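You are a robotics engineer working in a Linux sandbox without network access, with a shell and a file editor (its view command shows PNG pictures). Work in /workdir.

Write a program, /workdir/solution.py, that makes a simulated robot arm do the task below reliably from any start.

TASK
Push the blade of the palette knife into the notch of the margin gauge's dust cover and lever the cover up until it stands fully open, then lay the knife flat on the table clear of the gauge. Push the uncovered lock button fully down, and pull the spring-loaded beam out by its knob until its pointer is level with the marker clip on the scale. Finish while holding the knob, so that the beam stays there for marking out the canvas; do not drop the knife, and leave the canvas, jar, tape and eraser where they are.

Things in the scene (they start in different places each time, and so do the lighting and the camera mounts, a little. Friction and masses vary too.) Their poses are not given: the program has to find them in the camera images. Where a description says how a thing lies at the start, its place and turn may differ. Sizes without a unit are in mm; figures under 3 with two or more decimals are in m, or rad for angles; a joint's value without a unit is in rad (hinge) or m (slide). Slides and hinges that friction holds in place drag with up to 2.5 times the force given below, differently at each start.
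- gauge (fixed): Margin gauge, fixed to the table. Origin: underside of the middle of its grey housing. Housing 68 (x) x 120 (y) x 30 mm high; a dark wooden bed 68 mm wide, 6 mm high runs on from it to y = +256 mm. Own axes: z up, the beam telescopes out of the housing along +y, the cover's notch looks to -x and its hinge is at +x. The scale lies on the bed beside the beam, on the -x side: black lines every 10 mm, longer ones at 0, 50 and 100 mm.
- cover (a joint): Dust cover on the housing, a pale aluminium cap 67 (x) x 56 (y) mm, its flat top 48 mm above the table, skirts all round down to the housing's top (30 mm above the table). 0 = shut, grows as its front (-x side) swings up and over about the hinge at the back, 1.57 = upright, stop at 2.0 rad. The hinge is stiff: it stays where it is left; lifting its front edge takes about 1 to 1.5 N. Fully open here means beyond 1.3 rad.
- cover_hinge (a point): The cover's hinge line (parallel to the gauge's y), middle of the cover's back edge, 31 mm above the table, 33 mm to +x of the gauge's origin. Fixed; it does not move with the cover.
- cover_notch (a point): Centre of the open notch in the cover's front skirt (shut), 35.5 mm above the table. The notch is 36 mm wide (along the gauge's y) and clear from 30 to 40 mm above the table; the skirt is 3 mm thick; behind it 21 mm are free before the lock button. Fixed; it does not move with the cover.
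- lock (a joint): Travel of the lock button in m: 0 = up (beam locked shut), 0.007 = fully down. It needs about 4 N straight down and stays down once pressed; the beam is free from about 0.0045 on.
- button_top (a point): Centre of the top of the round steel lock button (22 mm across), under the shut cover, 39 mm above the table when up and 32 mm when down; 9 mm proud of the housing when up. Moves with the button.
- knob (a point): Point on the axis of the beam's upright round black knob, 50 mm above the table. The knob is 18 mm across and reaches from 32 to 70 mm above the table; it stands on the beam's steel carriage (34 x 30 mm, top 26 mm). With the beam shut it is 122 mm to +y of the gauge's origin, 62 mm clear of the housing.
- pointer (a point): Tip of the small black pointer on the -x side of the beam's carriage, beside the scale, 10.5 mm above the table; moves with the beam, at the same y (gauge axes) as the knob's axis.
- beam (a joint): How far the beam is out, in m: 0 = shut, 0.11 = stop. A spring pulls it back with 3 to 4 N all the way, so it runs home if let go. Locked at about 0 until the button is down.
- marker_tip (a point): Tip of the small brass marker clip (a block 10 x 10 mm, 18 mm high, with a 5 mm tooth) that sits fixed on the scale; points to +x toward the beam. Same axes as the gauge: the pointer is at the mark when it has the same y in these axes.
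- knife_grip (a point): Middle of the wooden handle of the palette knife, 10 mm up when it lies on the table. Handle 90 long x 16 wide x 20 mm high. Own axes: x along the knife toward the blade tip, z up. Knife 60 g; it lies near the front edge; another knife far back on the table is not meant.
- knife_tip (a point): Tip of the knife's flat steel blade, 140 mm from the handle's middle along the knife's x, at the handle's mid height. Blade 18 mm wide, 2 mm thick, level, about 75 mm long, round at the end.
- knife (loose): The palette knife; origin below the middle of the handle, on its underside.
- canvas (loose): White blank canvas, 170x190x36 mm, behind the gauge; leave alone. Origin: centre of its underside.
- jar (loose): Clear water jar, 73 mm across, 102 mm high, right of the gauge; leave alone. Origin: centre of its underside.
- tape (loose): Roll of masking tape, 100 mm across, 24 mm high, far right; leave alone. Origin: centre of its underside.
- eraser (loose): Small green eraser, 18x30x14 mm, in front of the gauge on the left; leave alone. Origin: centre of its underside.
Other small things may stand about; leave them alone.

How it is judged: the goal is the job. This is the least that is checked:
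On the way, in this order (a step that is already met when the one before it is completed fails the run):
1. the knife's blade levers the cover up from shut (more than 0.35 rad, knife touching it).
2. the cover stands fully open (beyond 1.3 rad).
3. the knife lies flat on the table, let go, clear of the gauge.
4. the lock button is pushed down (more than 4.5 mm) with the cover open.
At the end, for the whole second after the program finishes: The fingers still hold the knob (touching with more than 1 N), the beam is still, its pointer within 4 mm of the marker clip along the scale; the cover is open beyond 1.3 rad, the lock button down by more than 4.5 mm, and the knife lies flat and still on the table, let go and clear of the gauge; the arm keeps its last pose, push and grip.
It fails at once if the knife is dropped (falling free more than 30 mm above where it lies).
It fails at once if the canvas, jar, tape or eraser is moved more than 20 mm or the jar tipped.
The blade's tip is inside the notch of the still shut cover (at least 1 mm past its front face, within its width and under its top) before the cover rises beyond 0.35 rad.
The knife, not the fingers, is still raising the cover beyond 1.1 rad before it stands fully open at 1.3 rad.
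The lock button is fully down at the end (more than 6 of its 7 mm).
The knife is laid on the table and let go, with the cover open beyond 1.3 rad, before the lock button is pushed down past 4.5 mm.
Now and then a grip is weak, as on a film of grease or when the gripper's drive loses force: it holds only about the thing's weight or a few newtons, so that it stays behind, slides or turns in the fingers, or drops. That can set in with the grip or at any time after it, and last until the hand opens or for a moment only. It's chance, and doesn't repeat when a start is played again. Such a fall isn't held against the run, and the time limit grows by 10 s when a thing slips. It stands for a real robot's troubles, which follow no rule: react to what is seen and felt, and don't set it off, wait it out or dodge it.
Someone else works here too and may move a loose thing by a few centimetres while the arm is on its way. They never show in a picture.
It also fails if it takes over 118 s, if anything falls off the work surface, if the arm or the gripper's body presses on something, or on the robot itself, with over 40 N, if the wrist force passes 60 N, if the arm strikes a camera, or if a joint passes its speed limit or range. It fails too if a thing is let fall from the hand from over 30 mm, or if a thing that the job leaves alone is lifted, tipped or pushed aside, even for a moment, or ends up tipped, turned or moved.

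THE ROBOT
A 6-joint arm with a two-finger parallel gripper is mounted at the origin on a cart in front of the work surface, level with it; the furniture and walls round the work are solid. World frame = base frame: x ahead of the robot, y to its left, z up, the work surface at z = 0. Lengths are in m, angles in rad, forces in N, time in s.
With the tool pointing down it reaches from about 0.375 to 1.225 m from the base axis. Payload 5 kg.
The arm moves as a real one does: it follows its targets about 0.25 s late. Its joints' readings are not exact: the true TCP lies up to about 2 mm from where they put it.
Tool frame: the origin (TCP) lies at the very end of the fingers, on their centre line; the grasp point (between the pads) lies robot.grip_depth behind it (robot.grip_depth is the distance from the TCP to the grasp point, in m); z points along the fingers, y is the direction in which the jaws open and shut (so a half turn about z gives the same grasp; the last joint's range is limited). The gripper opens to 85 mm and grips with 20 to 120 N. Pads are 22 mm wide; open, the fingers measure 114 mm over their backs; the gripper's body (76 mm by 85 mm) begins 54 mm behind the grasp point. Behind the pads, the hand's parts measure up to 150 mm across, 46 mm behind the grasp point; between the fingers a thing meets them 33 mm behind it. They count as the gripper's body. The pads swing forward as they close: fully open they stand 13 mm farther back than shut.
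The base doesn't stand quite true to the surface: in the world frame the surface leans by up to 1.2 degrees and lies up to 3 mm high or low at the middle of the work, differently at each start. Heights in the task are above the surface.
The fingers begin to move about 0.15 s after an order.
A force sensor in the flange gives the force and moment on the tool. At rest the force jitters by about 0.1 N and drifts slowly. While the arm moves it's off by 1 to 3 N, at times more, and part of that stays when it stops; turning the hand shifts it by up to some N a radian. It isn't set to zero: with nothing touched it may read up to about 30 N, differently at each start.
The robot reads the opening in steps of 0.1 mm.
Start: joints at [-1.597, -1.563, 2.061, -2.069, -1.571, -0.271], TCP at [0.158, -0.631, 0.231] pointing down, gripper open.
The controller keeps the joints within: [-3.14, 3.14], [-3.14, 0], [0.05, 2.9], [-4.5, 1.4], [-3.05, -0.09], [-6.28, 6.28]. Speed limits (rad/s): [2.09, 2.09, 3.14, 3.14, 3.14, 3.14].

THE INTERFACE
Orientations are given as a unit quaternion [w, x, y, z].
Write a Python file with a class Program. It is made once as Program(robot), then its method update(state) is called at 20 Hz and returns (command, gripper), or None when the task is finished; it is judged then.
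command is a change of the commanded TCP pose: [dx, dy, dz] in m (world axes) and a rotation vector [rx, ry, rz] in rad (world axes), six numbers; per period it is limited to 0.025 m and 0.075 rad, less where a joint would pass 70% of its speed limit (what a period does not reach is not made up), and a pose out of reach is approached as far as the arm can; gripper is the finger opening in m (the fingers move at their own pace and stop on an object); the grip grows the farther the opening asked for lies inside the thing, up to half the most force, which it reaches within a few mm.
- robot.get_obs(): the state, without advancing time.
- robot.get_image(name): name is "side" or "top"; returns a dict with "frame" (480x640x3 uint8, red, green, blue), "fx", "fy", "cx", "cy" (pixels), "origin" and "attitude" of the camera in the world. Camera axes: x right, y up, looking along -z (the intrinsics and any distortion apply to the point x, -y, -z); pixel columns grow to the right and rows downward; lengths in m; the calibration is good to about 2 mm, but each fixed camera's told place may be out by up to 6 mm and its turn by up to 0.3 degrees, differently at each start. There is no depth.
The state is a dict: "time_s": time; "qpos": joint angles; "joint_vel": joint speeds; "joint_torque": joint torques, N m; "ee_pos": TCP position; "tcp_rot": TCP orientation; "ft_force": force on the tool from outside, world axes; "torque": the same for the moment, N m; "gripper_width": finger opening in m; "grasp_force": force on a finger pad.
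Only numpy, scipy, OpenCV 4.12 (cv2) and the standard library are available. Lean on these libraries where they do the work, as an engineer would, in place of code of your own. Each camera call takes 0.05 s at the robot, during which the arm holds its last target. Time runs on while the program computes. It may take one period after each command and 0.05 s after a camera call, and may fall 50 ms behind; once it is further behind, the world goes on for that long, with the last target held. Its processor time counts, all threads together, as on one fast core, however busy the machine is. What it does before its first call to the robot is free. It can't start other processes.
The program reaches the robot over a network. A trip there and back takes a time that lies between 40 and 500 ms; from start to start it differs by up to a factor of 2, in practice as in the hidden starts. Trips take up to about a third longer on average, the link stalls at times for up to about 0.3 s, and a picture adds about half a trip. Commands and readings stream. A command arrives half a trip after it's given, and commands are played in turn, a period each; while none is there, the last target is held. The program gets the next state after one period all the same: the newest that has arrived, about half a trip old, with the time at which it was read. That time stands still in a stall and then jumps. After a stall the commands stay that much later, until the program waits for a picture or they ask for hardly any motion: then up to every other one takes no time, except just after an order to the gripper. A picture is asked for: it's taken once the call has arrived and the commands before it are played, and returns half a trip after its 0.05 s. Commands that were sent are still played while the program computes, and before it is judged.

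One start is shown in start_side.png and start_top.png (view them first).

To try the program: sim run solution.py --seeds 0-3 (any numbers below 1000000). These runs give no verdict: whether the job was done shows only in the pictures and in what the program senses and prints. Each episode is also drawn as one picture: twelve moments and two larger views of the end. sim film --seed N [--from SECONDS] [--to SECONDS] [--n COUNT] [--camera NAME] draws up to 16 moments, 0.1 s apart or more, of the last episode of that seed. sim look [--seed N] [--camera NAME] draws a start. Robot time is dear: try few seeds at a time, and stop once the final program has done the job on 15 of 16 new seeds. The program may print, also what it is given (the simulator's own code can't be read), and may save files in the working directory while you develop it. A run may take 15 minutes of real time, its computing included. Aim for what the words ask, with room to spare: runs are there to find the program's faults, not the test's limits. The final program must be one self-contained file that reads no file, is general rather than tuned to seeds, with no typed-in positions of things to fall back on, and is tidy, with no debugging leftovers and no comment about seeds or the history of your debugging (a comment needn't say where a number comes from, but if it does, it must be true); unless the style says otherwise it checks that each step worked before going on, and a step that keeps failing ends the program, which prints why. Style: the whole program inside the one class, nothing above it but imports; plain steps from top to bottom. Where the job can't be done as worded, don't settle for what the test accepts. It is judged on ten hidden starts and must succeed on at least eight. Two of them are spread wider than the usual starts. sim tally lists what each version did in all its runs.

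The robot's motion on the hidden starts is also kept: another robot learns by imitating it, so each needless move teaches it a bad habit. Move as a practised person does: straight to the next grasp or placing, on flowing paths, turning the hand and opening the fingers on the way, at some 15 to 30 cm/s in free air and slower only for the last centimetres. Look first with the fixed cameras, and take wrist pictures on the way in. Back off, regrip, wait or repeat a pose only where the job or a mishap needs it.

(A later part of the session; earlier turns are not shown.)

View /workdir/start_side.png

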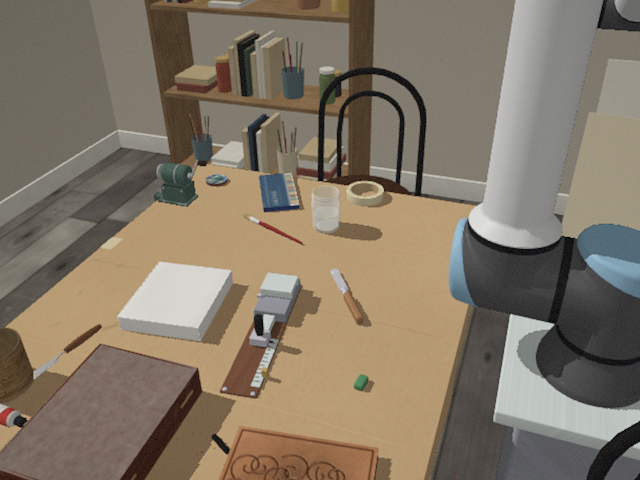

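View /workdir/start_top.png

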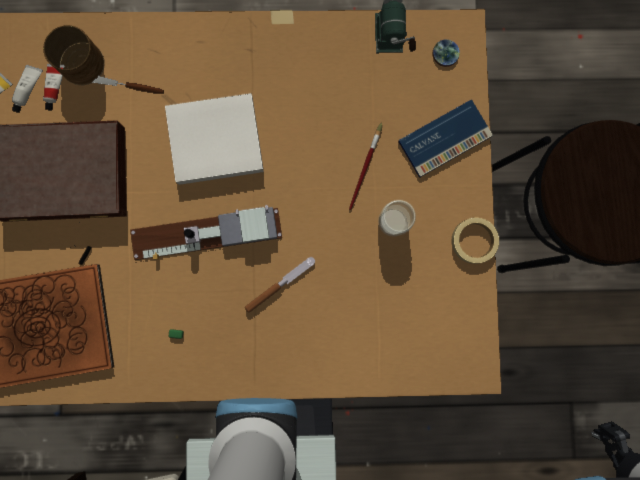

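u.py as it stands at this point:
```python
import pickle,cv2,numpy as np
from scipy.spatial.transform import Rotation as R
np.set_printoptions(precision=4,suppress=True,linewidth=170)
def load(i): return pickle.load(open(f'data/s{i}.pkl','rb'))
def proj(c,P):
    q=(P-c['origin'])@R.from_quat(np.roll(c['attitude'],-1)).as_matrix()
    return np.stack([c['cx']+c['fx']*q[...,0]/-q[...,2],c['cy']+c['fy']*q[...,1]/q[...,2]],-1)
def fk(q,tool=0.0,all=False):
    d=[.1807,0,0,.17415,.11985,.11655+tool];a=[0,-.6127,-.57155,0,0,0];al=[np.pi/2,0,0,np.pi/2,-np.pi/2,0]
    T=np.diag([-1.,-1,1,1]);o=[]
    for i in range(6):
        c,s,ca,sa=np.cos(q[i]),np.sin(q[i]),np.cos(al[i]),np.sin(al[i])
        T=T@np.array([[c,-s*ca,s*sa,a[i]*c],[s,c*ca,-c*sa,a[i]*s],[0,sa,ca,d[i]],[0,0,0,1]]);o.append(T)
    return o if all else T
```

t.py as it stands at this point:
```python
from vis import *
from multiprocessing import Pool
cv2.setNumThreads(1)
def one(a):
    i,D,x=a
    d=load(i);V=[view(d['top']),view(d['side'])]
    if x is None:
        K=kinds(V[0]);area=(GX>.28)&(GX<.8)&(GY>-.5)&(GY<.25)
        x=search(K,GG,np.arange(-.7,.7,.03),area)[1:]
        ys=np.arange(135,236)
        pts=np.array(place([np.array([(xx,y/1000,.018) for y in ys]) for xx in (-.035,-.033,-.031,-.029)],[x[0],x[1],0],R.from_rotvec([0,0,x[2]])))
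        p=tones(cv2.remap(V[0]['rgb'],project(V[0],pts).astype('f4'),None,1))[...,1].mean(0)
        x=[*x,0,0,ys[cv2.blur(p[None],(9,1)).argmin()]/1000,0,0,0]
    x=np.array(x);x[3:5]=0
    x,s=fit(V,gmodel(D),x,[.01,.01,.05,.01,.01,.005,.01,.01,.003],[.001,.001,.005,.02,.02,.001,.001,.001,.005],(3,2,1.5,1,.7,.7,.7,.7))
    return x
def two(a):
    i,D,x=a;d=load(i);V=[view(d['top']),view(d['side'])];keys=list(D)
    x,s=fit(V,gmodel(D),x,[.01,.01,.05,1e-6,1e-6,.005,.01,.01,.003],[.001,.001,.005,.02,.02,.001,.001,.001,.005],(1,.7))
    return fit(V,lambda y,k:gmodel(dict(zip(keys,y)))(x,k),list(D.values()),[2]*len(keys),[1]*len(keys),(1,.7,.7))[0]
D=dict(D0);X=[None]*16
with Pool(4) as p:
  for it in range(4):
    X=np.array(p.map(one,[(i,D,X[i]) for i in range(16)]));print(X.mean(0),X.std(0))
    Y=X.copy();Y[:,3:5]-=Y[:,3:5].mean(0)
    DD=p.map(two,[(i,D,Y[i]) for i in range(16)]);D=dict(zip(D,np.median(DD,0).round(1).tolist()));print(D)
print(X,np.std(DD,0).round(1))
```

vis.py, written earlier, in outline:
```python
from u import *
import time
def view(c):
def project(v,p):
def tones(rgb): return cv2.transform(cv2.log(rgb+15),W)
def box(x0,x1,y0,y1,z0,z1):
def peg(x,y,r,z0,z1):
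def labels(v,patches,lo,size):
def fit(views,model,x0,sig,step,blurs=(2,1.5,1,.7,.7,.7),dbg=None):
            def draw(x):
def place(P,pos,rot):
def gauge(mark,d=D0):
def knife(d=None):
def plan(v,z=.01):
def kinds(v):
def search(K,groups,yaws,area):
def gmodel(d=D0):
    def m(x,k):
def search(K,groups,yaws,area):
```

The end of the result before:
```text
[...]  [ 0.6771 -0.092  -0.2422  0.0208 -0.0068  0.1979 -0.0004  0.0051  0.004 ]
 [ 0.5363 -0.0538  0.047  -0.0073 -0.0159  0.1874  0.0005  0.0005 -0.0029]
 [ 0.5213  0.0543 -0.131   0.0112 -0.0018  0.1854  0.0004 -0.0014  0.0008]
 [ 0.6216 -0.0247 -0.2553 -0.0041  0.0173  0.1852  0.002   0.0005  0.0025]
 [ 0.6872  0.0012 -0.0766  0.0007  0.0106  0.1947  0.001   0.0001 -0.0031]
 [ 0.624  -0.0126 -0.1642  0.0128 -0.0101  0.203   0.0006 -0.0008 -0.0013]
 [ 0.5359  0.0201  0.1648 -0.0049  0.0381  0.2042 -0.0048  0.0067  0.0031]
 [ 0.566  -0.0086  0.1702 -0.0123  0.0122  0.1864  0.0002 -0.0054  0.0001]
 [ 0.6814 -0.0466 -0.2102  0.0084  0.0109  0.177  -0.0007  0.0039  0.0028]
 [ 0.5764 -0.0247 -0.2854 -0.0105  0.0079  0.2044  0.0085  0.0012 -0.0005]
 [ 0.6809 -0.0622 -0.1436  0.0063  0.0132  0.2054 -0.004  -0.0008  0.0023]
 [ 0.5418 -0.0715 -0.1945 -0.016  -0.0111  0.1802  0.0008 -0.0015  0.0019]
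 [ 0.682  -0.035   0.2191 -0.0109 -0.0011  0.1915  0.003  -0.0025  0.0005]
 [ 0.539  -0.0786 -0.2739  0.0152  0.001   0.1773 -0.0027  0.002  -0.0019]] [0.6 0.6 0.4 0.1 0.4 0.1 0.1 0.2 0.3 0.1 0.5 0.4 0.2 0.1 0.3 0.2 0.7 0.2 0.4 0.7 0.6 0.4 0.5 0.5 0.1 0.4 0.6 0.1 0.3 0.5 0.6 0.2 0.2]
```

```bash
cd /workdir; cat > exp.py <<'E'
import numpy as np, pickle
from scipy.spatial.transform import Rotation as R
class Program:
    def __init__(s,r): s.r=r; s.g=s.run(); s.log=[]; s.pics={}; s.open=.085; s.tag=''
    def update(s,st):
        s.st=st; c=next(s.g,None); s.log.append((s.tag,st,s.p.copy()))
        if c is None: pickle.dump((s.log,s.pics),open('/workdir/data/exp.pkl','wb')); return
        return c,s.open
    def to(s,p):
        d=p-s.p; s.p=np.array(p); yield np.r_[d[:3],0,0,d[3]]
    def wait(s,t):
        for _ in range(int(t*20)): yield np.zeros(6)
    def move(s,*legs):
        P=[s.p];T=[0]
        for p,v in legs:
            p=np.array(p);T.append(T[-1]+max(np.linalg.norm((p-P[-1])[:3])/v,abs(p[3]-P[-1][3])/1.25,1e-3));P.append(p)
        t=np.arange(-.3,T[-1]+.35,.05);k=np.hanning(9)[1:-1];k/=k.sum()
        for p in np.array([np.convolve(np.interp(t,T,c),k,'valid') for c in np.array(P).T]).T: yield from s.to(p)
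    def pic(s,n):
        yield from s.wait(.4)
        s.pics[n]={c:s.r.get_image(c) for c in('top','side')}; s.pics[n]['st']=s.r.get_obs()
    def touch(s,v,f,dist):
        yield from s.wait(.8); f0=s.st['ft_force'][2]; z=s.p[2]
        while s.st['ft_force'][2]-f0<f and s.p[2]>z-dist: yield from s.to(s.p-[0,0,v/20,0])
        print(s.tag,s.st['ee_pos'],s.p)
        yield from s.to(np.r_[s.p[:2],s.st['ee_pos'][2]+.002,s.p[3]])
    def run(s):
        s.p=np.r_[s.st['ee_pos'],-1.326]
        a=2.506;k=np.array([.5765,-.2918])+.02*np.array([np.cos(a),np.sin(a)]);a-=np.pi;gy=.047
        G=lambda x,y,z:np.r_[R.from_rotvec([0,0,gy]).apply([x,y,z])/1000+[.5363,-.0538,0],gy-np.pi]
        s.open=.045;s.tag='go'
        yield from s.move(([k[0]-.03,k[1]-.03,.13,a],.28),([*k,.04,a],.2)); yield from s.pic('hover')
        s.tag='table';yield from s.move(([*k,.006,a],.1)); yield from s.touch(.005,4,.02)
        s.tag='grip';s.open=.005; yield from s.wait(1.2); z=s.p[2]*1000
        s.tag='carry';yield from s.move(([*k,.12,a],.2),(G(-175,-15,100),.25),(G(-175,-15,z+27),.15)); yield from s.pic('notch')
        s.tag='in';yield from s.move((G(-139,-15,z+27),.03)); yield from s.pic('in')
        s.tag='lever';yield from s.move(*[(G(33-52*np.cos(t)+14*np.sin(t)-120,-15,z-9+31+52*np.sin(t)+14*np.cos(t)),.06) for t in np.linspace(0,1.75,15)])
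        yield from s.pic('up')
        s.tag='lay';yield from s.move((G(-150,-15,75),.15),(G(-200,-30,50),.15),(G(-200,-30,z+6),.1)); yield from s.touch(.005,4,.02)
        s.open=.045; yield from s.wait(.7)
        s.tag='tobutton';yield from s.move((G(-200,-30,60),.15)); s.open=0
        yield from s.move((G(0,-15,60),.2),(G(0,-15,46),.1)); yield from s.pic('button')
        s.tag='press';yield from s.touch(.005,14,.025)
        s.tag='toknob';yield from s.move((G(0,-15,85),.15));s.open=.045
        yield from s.move((G(0,124,85),.2),(G(0,124,42),.1)); yield from s.pic('knob')
        s.tag='gripknob';s.open=.014; yield from s.wait(1.2)
        s.tag='pull';yield from s.move((G(0,187,42),.08)); yield from s.pic('end')
E
sim run exp.py --seeds 3; ls pics
```

```text
seed 3: stopped at 8.55 s: the force at the wrist passed 60 N (8.55 s)
  peaks (forces smoothed over 0.04 s; joint_speed as a share of its limit): {'wrist_N': 60.05, 'joint_speed': 0.23}
  printed:
    table [ 0.56045756 -0.27995049 -0.00592523] [ 0.5604056  -0.27992691 -0.00875    -0.63559265]
seed 3 drawn, picture: /workdir/pics/film_17_3.png
1 run
a.png
film_17_3.png
look_1.png
m_side.png
m_top.png
z1.png
z2.png
```

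```bash
cd /workdir; python3 - <<'E'
s=open('exp.py').read()
s=s.replace("([*k,.006,a],.1)); yield from s.touch(.005,4,.02)","([*k,.0,a],.1)); yield from s.pic('down')")
s=s.replace("z+6),.1)); yield from s.touch(.005,4,.02)","z+8),.1))")
s=s.replace("s.touch(.005,14,.025)","s.touch(.002,12,.025)").replace("G(0,-15,46)","G(0,-15,42)")
s=s.replace("        if c is None: pickle","        if c is None or np.linalg.norm(st['ft_force']-s.log[0][1]['ft_force'])>25 or len(s.log)%60==0: pickle").replace("'wb')); return\n","'wb'))\n        if c is None: return\n")
open('exp.py','w').write(s)
E
sim run exp.py --seeds 3
cat > t.py <<'E'
from u import *
log,pics=pickle.load(open('data/exp.pkl','rb'))
f0=log[0][1]['ft_force']
for i,(t,s,p) in enumerate(log):
    if i%(5 if t in('press','lever','grip','gripknob','pull') else 12)==0: print(t,'%.2f'%s['time_s'],(p[:3]*1000).round(1),((s['ee_pos']-p[:3])*1000).round(1),(s['ft_force']-f0).round(1),round(s['gripper_width']*1000,1),round(s['grasp_force'],1))
ims=[]
for n,d in pics.items():
    r=[]
    for c in('top','side'):
        u=proj(d[c],d['st']['ee_pos']+[.04,0,.02]);r.append(cv2.resize(cv2.getRectSubPix(d[c]['frame'],(160,150),tuple(u.round())),None,fx=3,fy=3,interpolation=2))
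    ims.append(np.hstack(r))
if len(ims)%2: ims.append(ims[0]*0)
cv2.imwrite('pics/a.png',np.vstack([np.hstack(ims[i:i+2]) for i in range(0,len(ims),2)])[...,::-1])
E
python3 t.py
```

View /workdir/pics/a.png

```text
seed 3: ran (40.33 s)
  peaks (forces smoothed over 0.04 s; joint_speed as a share of its limit): {'wrist_N': 38.48, 'joint_speed': 0.41}
  printed:
    press [ 0.53719138 -0.06880161  0.02866908] [ 0.53700474 -0.06878344  0.0274     -3.09459265]
seed 3 drawn, picture: /workdir/pics/film_18_3.png
1 run
go 0.00 [ 157.5 -630.6  231.3] [0. 0. 0.] [0. 0. 0.] 85.4 0.0
go 0.49 [ 251.1 -550.2  205.9] [-88.9 -76.6  24.2] [-1.3 -2.7  0.4] 56.6 0.0
go 1.09 [ 375.8 -442.9  172. ] [-119.2 -104.1   32.7] [ 0.7 -0.9 -1.8] 45.0 0.0
go 1.69 [ 500.6 -335.6  138.1] [-119.9 -105.1   32.9] [1.4 0.9 1.3] 45.0 0.0
go 2.28 [ 557.1 -283.2   49.8] [-55.5 -53.4  86.5] [0.7 0.5 0.4] 45.0 0.0
go 2.87 [ 560.4 -279.9   40. ] [-5.3 -5.8 15.3] [-0.1 -0.2 -1.4] 45.0 0.0
table 4.36 [ 560.4 -279.9    2.9] [ 0.1 -0.  36.3] [-1.1 -1.1  0.1] 45.0 0.0
grip 5.79 [ 560.4 -279.9    0. ] [-0.  0.  0.] [-0.6  0.4 -0.4] 45.0 0.0
grip 6.03 [ 560.4 -279.9    0. ] [-0. -0.  0.] [-0.3  0.1 -0.2] 45.0 0.0
grip 6.28 [ 560.4 -279.9    0. ] [-0. -0.  0.] [-0.1  0.2 -0.6] 22.9 0.0
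grip 6.55 [ 560.4 -279.9    0. ] [ 0.2 -0.2  0.2] [-0.8  0.5  3.1] 14.5 59.5
grip 6.79 [ 560.4 -279.9    0. ] [ 0.2 -0.2  0.2] [-0.8  0.8  3.4] 14.5 59.5
carry 6.91 [ 560.4 -279.9    0. ] [ 0.2 -0.2  0.2] [-0.8  0.4  3.6] 14.5 59.5
carry 7.54 [ 560.4 -279.9   90. ] [ -0.2   0.1 -86.1] [-0.1  0.  -2.1] 14.5 59.0
carry 8.09 [ 515.1 -233.5  115.4] [ 45.4 -46.4 -30.8] [ 0.  -0.  -0.5] 14.5 59.0
carry 8.72 [ 454.6 -171.6  109.3] [ 60.1 -61.5   5.9] [-0.2 -0.7 -2.3] 14.5 59.0
carry 9.35 [ 394.2 -109.7  103.2] [ 58.6 -59.9   6.3] [-0.2 -1.1 -0.7] 14.5 59.0
carry 9.92 [362.2 -77.   57.6] [ 33.4 -34.1  46.3] [ 0.7 -1.6 -0.3] 14.5 59.0
carry 10.51 [362.2 -77.   27. ] [ 1.5 -1.4 32.7] [-1.2 -1.2 -0.1] 14.5 59.0
in 12.05 [368.2 -76.7  27. ] [-6.  -0.3 -0. ] [-0.3 -2.1 -1.1] 14.5 59.0
in 12.63 [386.2 -75.9  27. ] [-16.5  -0.8  -0. ] [-0.3 -2.  -1.2] 14.5 59.0
in 13.25 [398.2 -75.3  27. ] [-11.2  -0.5   0. ] [-1.  -2.4 -1.2] 14.5 59.0
lever 13.69 [398.2 -75.3  27. ] [-1.2 -0.1  0. ] [-0.5 -2.  -0.8] 14.5 59.0
lever 14.76 [398.3 -75.3  33.1] [-0.2  0.  -6.1] [-0.7 -1.8 -1.1] 14.5 59.0
lever 14.93 [402.8 -75.1  47. ] [ -4.6  -0.2 -20.1] [-0.7 -1.7 -0.9] 14.5 59.0
lever 15.27 [411.5 -74.7  59.1] [-13.2  -0.6 -27.9] [-0.4 -2.1 -2.5] 14.5 58.8
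lever 15.53 [423.2 -74.1  68.3] [-23.5  -1.  -29.6] [-0.2 -2.  -3.2] 14.5 58.8
lever 15.77 [436.9 -73.5  74. ] [-31.9  -1.4 -24.1] [-0.4 -2.1 -4.2] 14.5 58.7
lever 16.02 [451.7 -72.8  75.6] [-37.4  -1.7 -14.7] [-1.9 -3.  -4.1] 14.5 58.7
lever 16.27 [466.3 -72.1  73.1] [-39.5  -1.8  -3.8] [-1.5 -2.3 -2.5] 14.5 58.8
lever 16.52 [473.1 -71.8  70.7] [-32.2  -1.5   3.3] [-2.5 -2.7 -2.3] 14.5 58.8
lever 16.77 [473.1 -71.8  70.7] [-17.6  -0.8   3.9] [-2.  -2.4 -1.7] 14.5 58.9
lay 17.87 [472.8 -71.8  70.7] [ 0.1  0.1 -0.1] [-1.9 -1.7 -0.6] 14.5 59.0
lay 18.43 [398.4 -75.5  74. ] [70.4  3.5 -3.1] [ 0.6 -1.9 -0.5] 14.5 59.0
lay 19.07 [338.  -93.1  36. ] [53.3 14.8 35.7] [ 1.  -2.1 -0.5] 14.5 59.0
lay 19.61 [337.9 -93.2   8. ] [ 3.4  0.6 27.6] [-0.3 -1.5 -0.2] 14.5 59.0
tobutton 20.27 [337.9 -93.2   8. ] [ 0.  -0.   0.4] [-0.8 -2.4 -0.3] 45.0 0.0
tobutton 20.86 [337.9 -93.2  59.7] [ -0.1   0.1 -49.1] [-0.1 -2.5 -1.3] 45.0 0.0
tobutton 21.45 [407.4 -84.7  60. ] [-68.9  -8.7  -3.3] [-0.6 -1.7 -0.5] 35.5 0.0
tobutton 22.07 [524.6 -70.3  59.1] [-110.3  -14.5    1.9] [-0.1 -1.2 -1.9] 0.0 0.0
tobutton 22.62 [537.  -68.8  42. ] [-19.5  -3.3  15.8] [ 0.7 -1.9  0.1] 0.0 0.0
press 23.88 [537.  -68.8  42. ] [-0. -0.  0.] [-0.1 -1.7 -0.4] 0.0 0.0
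press 24.15 [537.  -68.8  42. ] [-0.  0. -0.] [-0.  -1.7 -0.4] 0.0 0.0
press 24.39 [537.  -68.8  42. ] [-0.  0.  0.] [ 0.3 -1.5 -0.5] 0.0 0.0
press 24.64 [537.  -68.8  41.7] [-0.   0.   0.3] [-0.1 -1.9 -0.2] 0.0 0.0
press 24.92 [537.  -68.8  41.2] [-0.   0.   0.8] [ 0.  -1.7 -0.3] 0.0 0.0
press 25.17 [537.  -68.8  40.7] [-0.  -0.   1.1] [-0.  -1.5 -0.3] 0.0 0.0
press 25.41 [537.  -68.8  40.2] [-0.  -0.   1.1] [-0.  -1.4 -0.2] 0.0 0.0
press 25.67 [537.  -68.8  39.7] [-0. -0.  1.] [ 0.1 -2.  -0.2] 0.0 0.0
press 25.89 [537.  -68.8  39.2] [-0.   0.   1.1] [-0.2 -1.6 -0. ] 0.0 0.0
press 26.15 [537.  -68.8  38.7] [-0.   0.   1.1] [ 0.2 -1.3 -0.3] 0.0 0.0
press 26.42 [537.  -68.8  38.2] [-0.  0.  1.] [ 0.1 -1.7 -0.7] 0.0 0.0
press 26.67 [537.  -68.8  37.7] [-0.   0.   1.1] [ 0.1 -1.9 -0.2] 0.0 0.0
press 26.91 [537.  -68.8  37.2] [-0.   0.   1.1] [ 0.1 -2.   0. ] 0.0 0.0
press 27.16 [537.  -68.8  36.7] [-0.  -0.   1.1] [-0.2 -2.4 -0.4] 0.0 0.0
press 27.38 [537.  -68.8  36.2] [-0.   0.   1.2] [ 0.  -2.  -0.1] 0.0 0.0
press 27.65 [537.  -68.8  35.7] [-0.  -0.   1.1] [-0.5 -2.5 -0.7] 0.0 0.0
press 27.91 [537.  -68.8  35.2] [-0.   0.   1.1] [-0.3 -2.6 -0.3] 0.0 0.0
press 28.13 [537.  -68.8  34.7] [-0.  -0.   1.2] [-0.6 -2.3  0.5] 0.0 0.6
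press 28.38 [537.  -68.8  34.2] [ 0.  -0.   1.3] [-2.8 -1.5  5.3] 0.0 2.8
press 28.67 [537.  -68.8  33.7] [ 0.1 -0.   1.2] [-2.7 -1.3  5.2] 0.0 2.8
press 28.85 [537.  -68.8  33.2] [ 0.1 -0.   1.3] [-2.5 -1.1  5.4] 0.0 2.8
press 29.12 [537.  -68.8  32.7] [ 0.1 -0.   1.3] [-2.5 -0.9  5.3] 0.0 2.8
press 29.42 [537.  -68.8  32.2] [ 0.1 -0.   1.2] [-2.3 -0.7  5.5] 0.0 2.8
press 29.67 [537.  -68.8  31.7] [ 0.1 -0.   1.2] [-1.8 -0.5  5.5] 0.0 2.8
press 29.91 [537.  -68.8  31.2] [ 0.1 -0.   1.3] [-1.6 -0.5  6. ] 0.0 2.8
press 30.14 [537.  -68.8  30.7] [ 0.1 -0.   1.3] [-1.8 -0.6  6. ] 0.0 2.8
press 30.42 [537.  -68.8  30.2] [ 0.1 -0.   1.2] [-1.7 -0.7  5.5] 0.0 2.8
press 30.63 [537.  -68.8  29.7] [ 0.1 -0.   1.3] [-1.8 -0.5  5.6] 0.0 2.8
press 30.89 [537.  -68.8  29.2] [ 0.1 -0.   1.3] [-1.6 -0.4  5.8] 0.0 2.8
press 31.17 [537.  -68.8  28.7] [0.1 0.  1.2] [-1.8 -0.6  5.7] 0.0 2.8
press 31.41 [537.  -68.8  28.2] [ 0.1 -0.   1.3] [-1.9 -0.1  5.5] 0.0 2.8
press 31.67 [537.  -68.8  27.7] [0.1 0.  1.2] [-1.6 -0.3  5.5] 0.0 2.8
toknob 31.89 [537.  -68.8  30.7] [ 0.2 -0.  -2. ] [-6.9  1.5 16.7] 0.0 8.4
toknob 32.51 [537.  -68.8  84.4] [ -0.1   0.  -51.3] [-0.8 -2.7 -1.5] 0.0 0.0
toknob 33.12 [534.2  -8.8  85. ] [  3.  -59.8  -3. ] [-0.4 -1.8  0.3] 6.0 0.0
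toknob 33.72 [530.5  70.1  64.5] [  3.8 -66.   20.5] [ 1.8 -1.1 -0.4] 45.0 0.0
toknob 34.28 [530.5  70.1  42. ] [ 0.4 -2.3 19.7] [-0.1 -2.  -0.6] 45.0 0.0
gripknob 35.43 [530.5  70.1  42. ] [-0. -0. -0.] [-0.2 -2.  -0.3] 45.0 0.0
gripknob 35.70 [530.5  70.1  42. ] [-0.  0. -0.] [-0.2 -2.1 -0.2] 45.0 0.0
gripknob 35.97 [530.5  70.1  42. ] [0. 0. 0.] [-1.   0.8  1.9] 20.4 3.3
gripknob 36.17 [530.5  70.1  42. ] [-0.   1.   0.2] [-5.6 16.8 14.2] 16.2 59.4
gripknob 36.46 [530.5  70.1  42. ] [0.  1.  0.2] [-6.  16.5 14.1] 16.2 59.4
pull 36.72 [530.4  72.4  42. ] [ 0.1 -1.3  0.2] [-5.8 16.7 14.1] 16.2 59.4
pull 36.93 [529.5  90.   42. ] [  0.9 -19.    0.2] [-6.  16.5 14.3] 16.2 59.4
pull 37.22 [528.6 110.   42. ] [  1.8 -36.9   0.2] [-6.4 -5.7 10.5] 16.2 59.3
pull 37.43 [527.7 128.8  42. ] [  2.5 -50.    0.2] [-7.  -7.6 12.6] 16.2 59.4
pull 37.70 [527.5 133.   42. ] [  1.9 -37.6   0.3] [-9.9 -7.6 15.7] 16.2 59.8
pull 37.95 [527.5 133.   42. ] [  1.  -18.5   0.3] [-12.1  -6.4  19. ] 16.2 60.2
```

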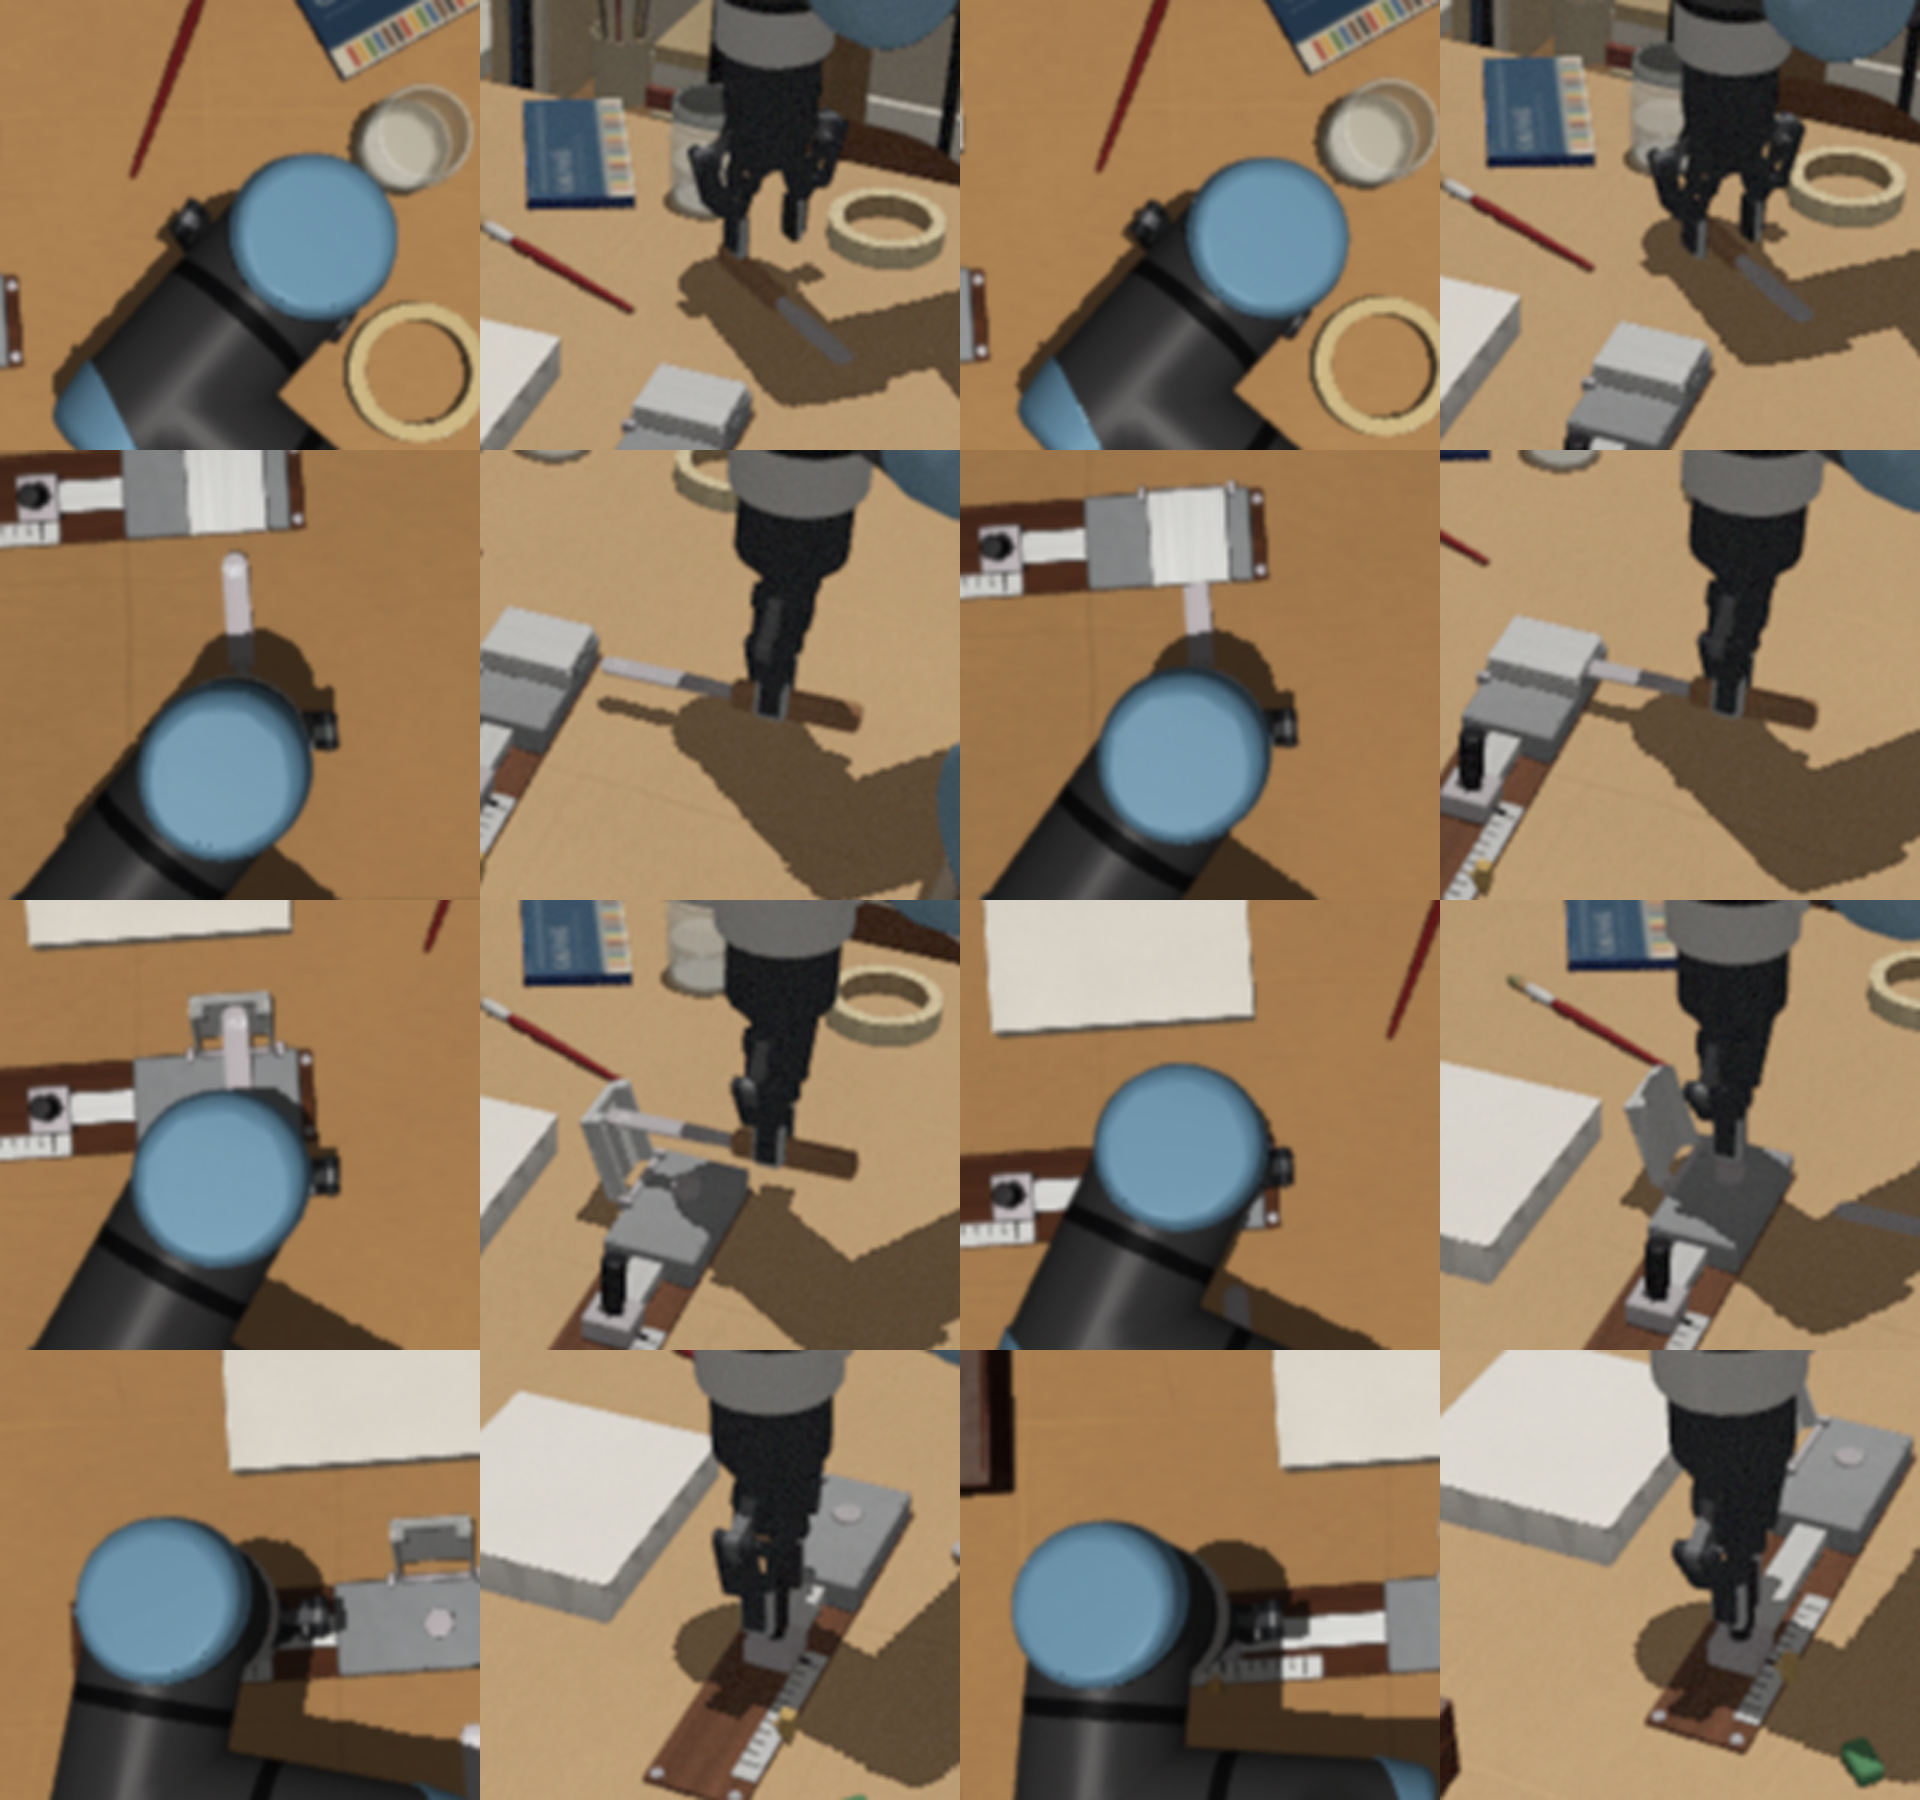

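```bash
cd /workdir; mkdir -p looks; for s in $(seq 16 63); do p=$(sim look --seed $s --camera top | awk '{print $2}'); mv $p looks/$s.png; done
cat > t.py <<'E'
from vis import *
c=load(0)['top'];res=[]
ring=lambda r,n:[(r*np.cos(a),r*np.sin(a)) for a in np.arange(n)*2*np.pi/n]
for i in range(64):
    c=load(min(i,3) if i>15 else i)['top']
    if i>15:c['frame']=cv2.imread(f'looks/{i}.png')[...,::-1]
    K=kinds(view(c));area=(GX>.28)&(GX<.8)&(GY>-.5)&(GY<.25)
    g=search(K,GG,np.arange(-.7,.7,.03),area);k=search(K,KG,np.arange(0,6.28,.05),area);j=search(K,[(1,ring(22,12)+ring(10,4)),(2,ring(52,24))],np.zeros(1),area)
    rel=R.from_rotvec([0,0,-k[3]]).apply([j[1]-k[1],j[2]-k[2],0])[:2]+[.1,0]
    res.append([i,*g,*k,*j[:3],*rel,np.hypot(*(rel-[.02,0]))])
res=np.array(res);print(res.min(0));print(res.max(0));o=res[np.argsort(res[:,-1])][:9];print(o)
ims=[(load(int(i))['top']['frame'][...,::-1] if i<16 else cv2.imread(f'looks/{int(i)}.png'))[100:400,100:540] for i in o[:,0]]
cv2.imwrite('pics/a.png',np.vstack([np.hstack(ims[i:i+3]) for i in (0,3,6)]))
log,pics=pickle.load(open('data/exp.pkl','rb'))
ims=[]
for n,d in pics.items():
    v=view(d['top']);p=d['st']['ee_pos'];t=tones(v['rgb']);m=((t[...,0]<-.2)&(t[...,1]>.05)).astype('u1')
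    u=project(v,p+[0,0,.46]);nn,l,st,ce=cv2.connectedComponentsWithStats(m);k=l[int(u[1]),int(u[0])]
    print(n,u,ce[k]-u,np.sqrt(st[k,4]/np.pi)/630*(v['o'][2]-p[2]-.46))
    if n in('hover','notch','button','end'):
        v=view(d['side']);u=project(v,p+[0,0,.1]).round();im=cv2.resize(cv2.getRectSubPix(d['side']['frame'],(91,161),tuple(u)),None,fx=5,fy=5,interpolation=2)
        im=(255*(im/255)**.6).astype('u1')
        M=R.from_quat(d['st']['tcp_rot'],scalar_first=True)*R.from_rotvec([np.pi,0,0]);w=d['st']['gripper_width']*500
        for P in place(peg(0,0,37.5,160,185)+box(-11,11,w,w+8,0,38)[:1]+box(-11,11,-w-8,-w,0,38)[:1],p,M):
            cv2.polylines(im,[cv2.convexHull(((project(v,P)-u+[45.5,80.5])*5).astype('i4'))],True,(0,255,0))
        ims.append(im)
cv2.imwrite('pics/b.png',np.hstack(ims)[...,::-1])
E
python3 t.py
```

View /workdir/pics/a.png

View /workdir/pics/b.png

```text
[ 0.      0.8057  0.4775 -0.1447 -0.295   0.966   0.327  -0.387  -3.1165  0.8753  0.5784 -0.4134 -0.2487 -0.3123  0.0908]
[63.      1.      0.688   0.0795  0.29    1.      0.569  -0.0504  3.125   1.      0.6935 -0.274   0.3278  0.3142  0.3729]
[[ 9.      1.      0.5679 -0.0026  0.1775  1.      0.5052 -0.387  -2.0605  0.8985  0.6332 -0.3246 -0.0153  0.0836  0.0908]
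 [11.      1.      0.5708 -0.0258 -0.274   1.      0.5435 -0.342  -1.3332  1.      0.6255 -0.2943  0.0729  0.0909  0.1052]
 [24.      1.      0.5288 -0.0192 -0.016   1.      0.498  -0.294   2.95    0.8753  0.6493 -0.4132 -0.0712  0.0883  0.1269]
 [51.      1.      0.6446 -0.0261 -0.19    1.      0.456  -0.2615 -3.1165  0.9994  0.6377 -0.3495 -0.0794  0.0925  0.1358]
 [20.      0.8095  0.5267 -0.051   0.02    0.9823  0.443  -0.3045  3.125   1.      0.6558 -0.3696 -0.1139  0.0616  0.1474]
 [16.      1.      0.656  -0.0562 -0.0925  1.      0.4903 -0.3165 -1.6707  1.      0.6316 -0.3055  0.075   0.1395  0.15  ]
 [57.      1.      0.655  -0.0675 -0.09    1.      0.431  -0.2767 -2.0957  1.      0.5784 -0.3321  0.0741  0.1553  0.1644]
 [ 6.      0.9996  0.688   0.0015 -0.07    1.      0.569  -0.159   0.45    1.      0.6003 -0.3242  0.0563 -0.1624  0.1664]
 [ 3.      1.      0.5379 -0.054   0.0609  1.      0.496  -0.233   2.5     1.      0.6683 -0.4134 -0.146   0.0414  0.1711]]
hover [435.6389 214.5529] [-12.3032  10.4492] 0.03921571637782488
down [430.9626 217.8871] [-11.4797   9.5732] 0.039391202523642276
notch [293.9968 357.0522] [ 5.7239 -7.9997] 0.04205985450242164
in [292.5775 331.3773] [ 6.0538 -4.2649] 0.0414149456980004
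up [287.7567 277.8029] [6.9287 3.2643] 0.04046088219266155
button [286.5442 232.8607] [7.0934 9.1508] 0.03976432142694431
knob [188.3352 238.7494] [20.2032  8.1776] 0.040226689815861784
end [143.9542 241.2786] [175.9995  -1.2114] 0.43423787453453117
```

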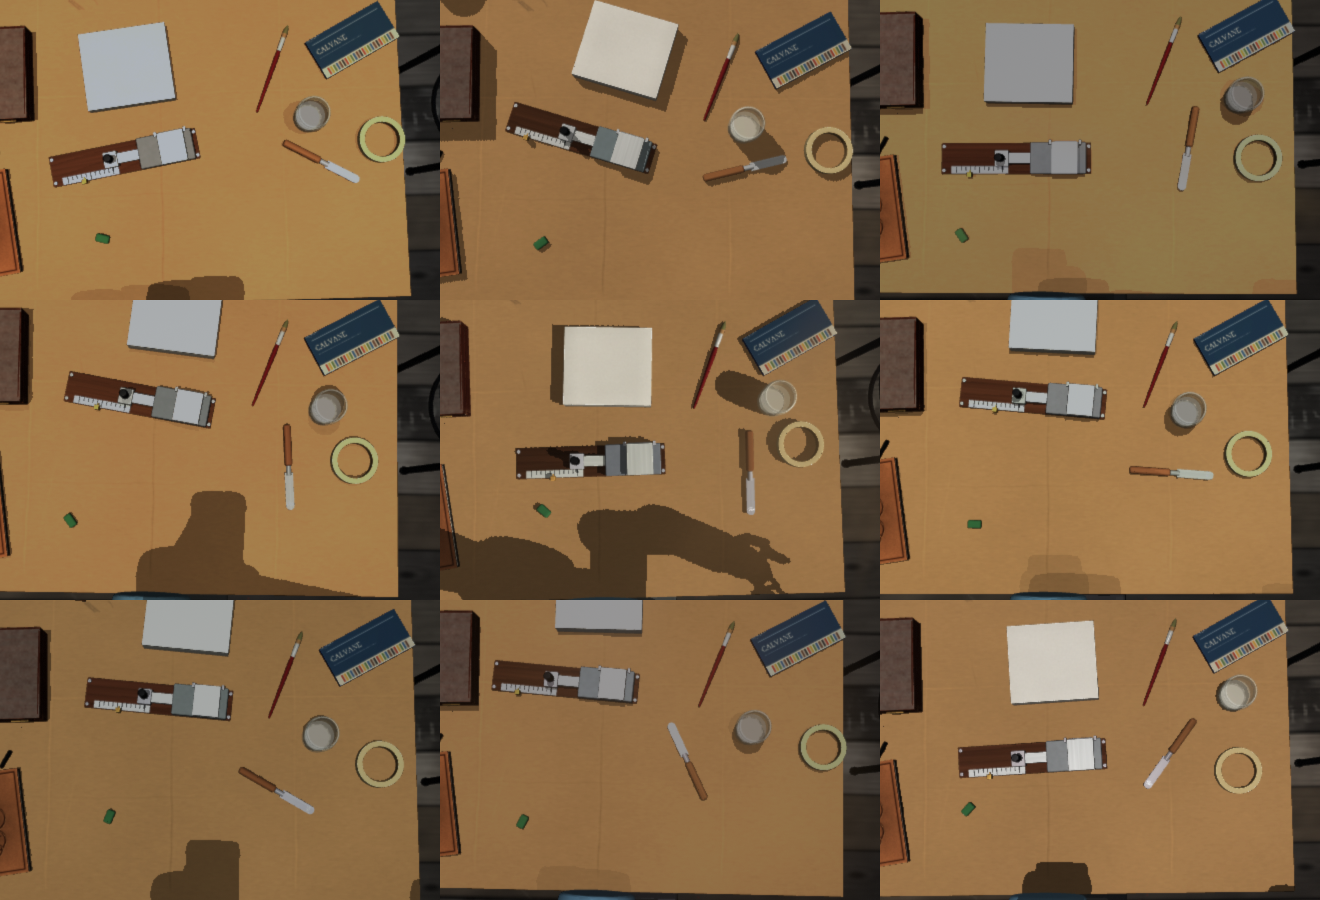

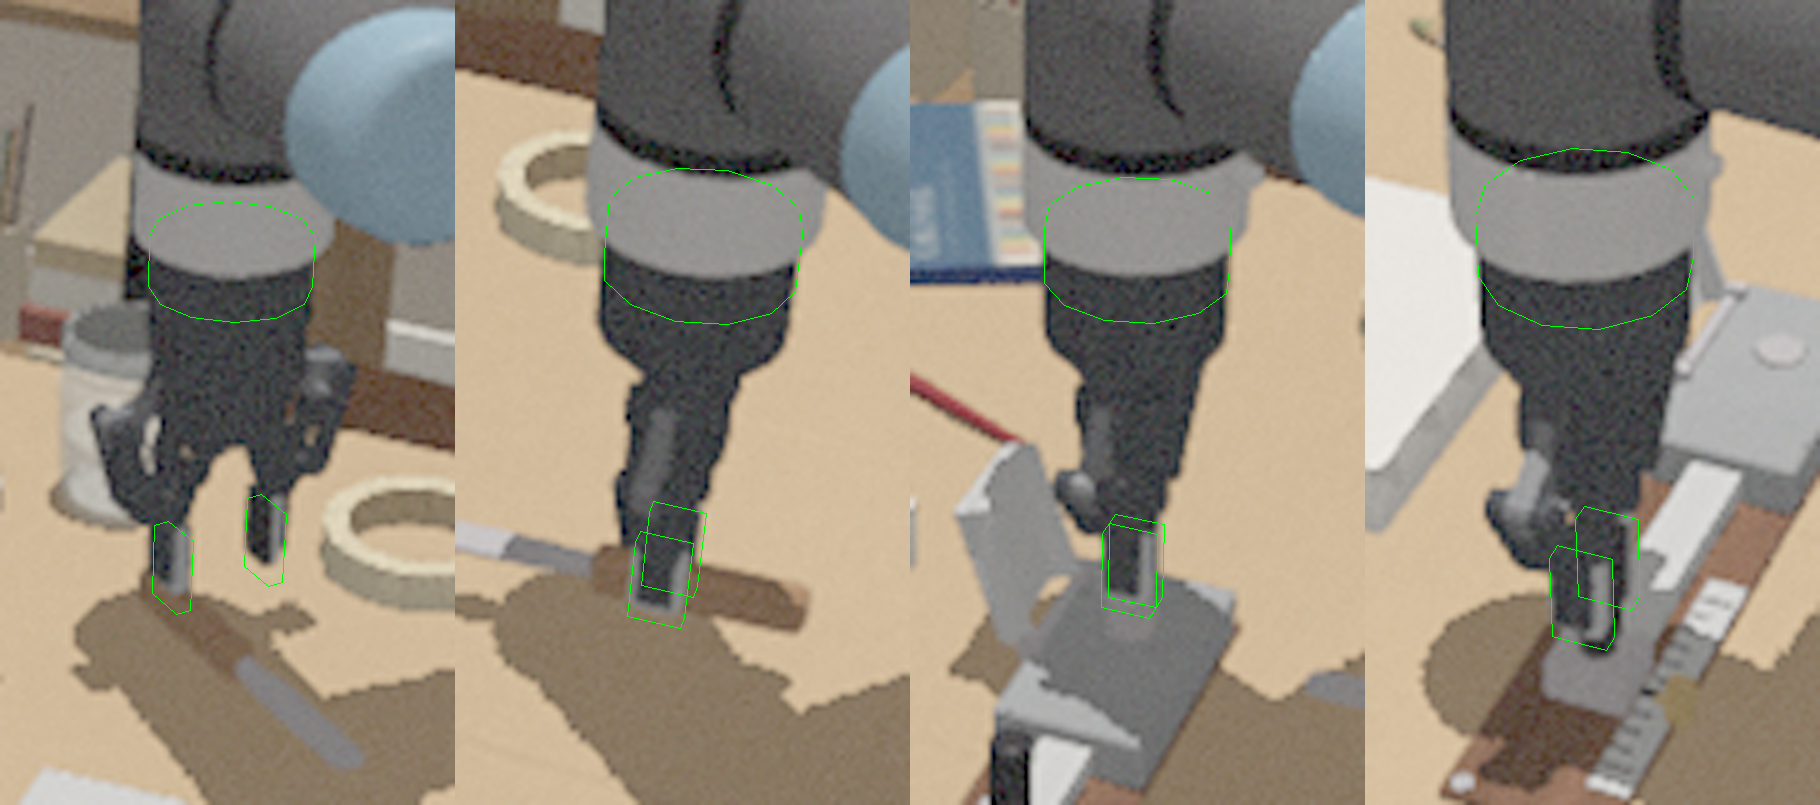

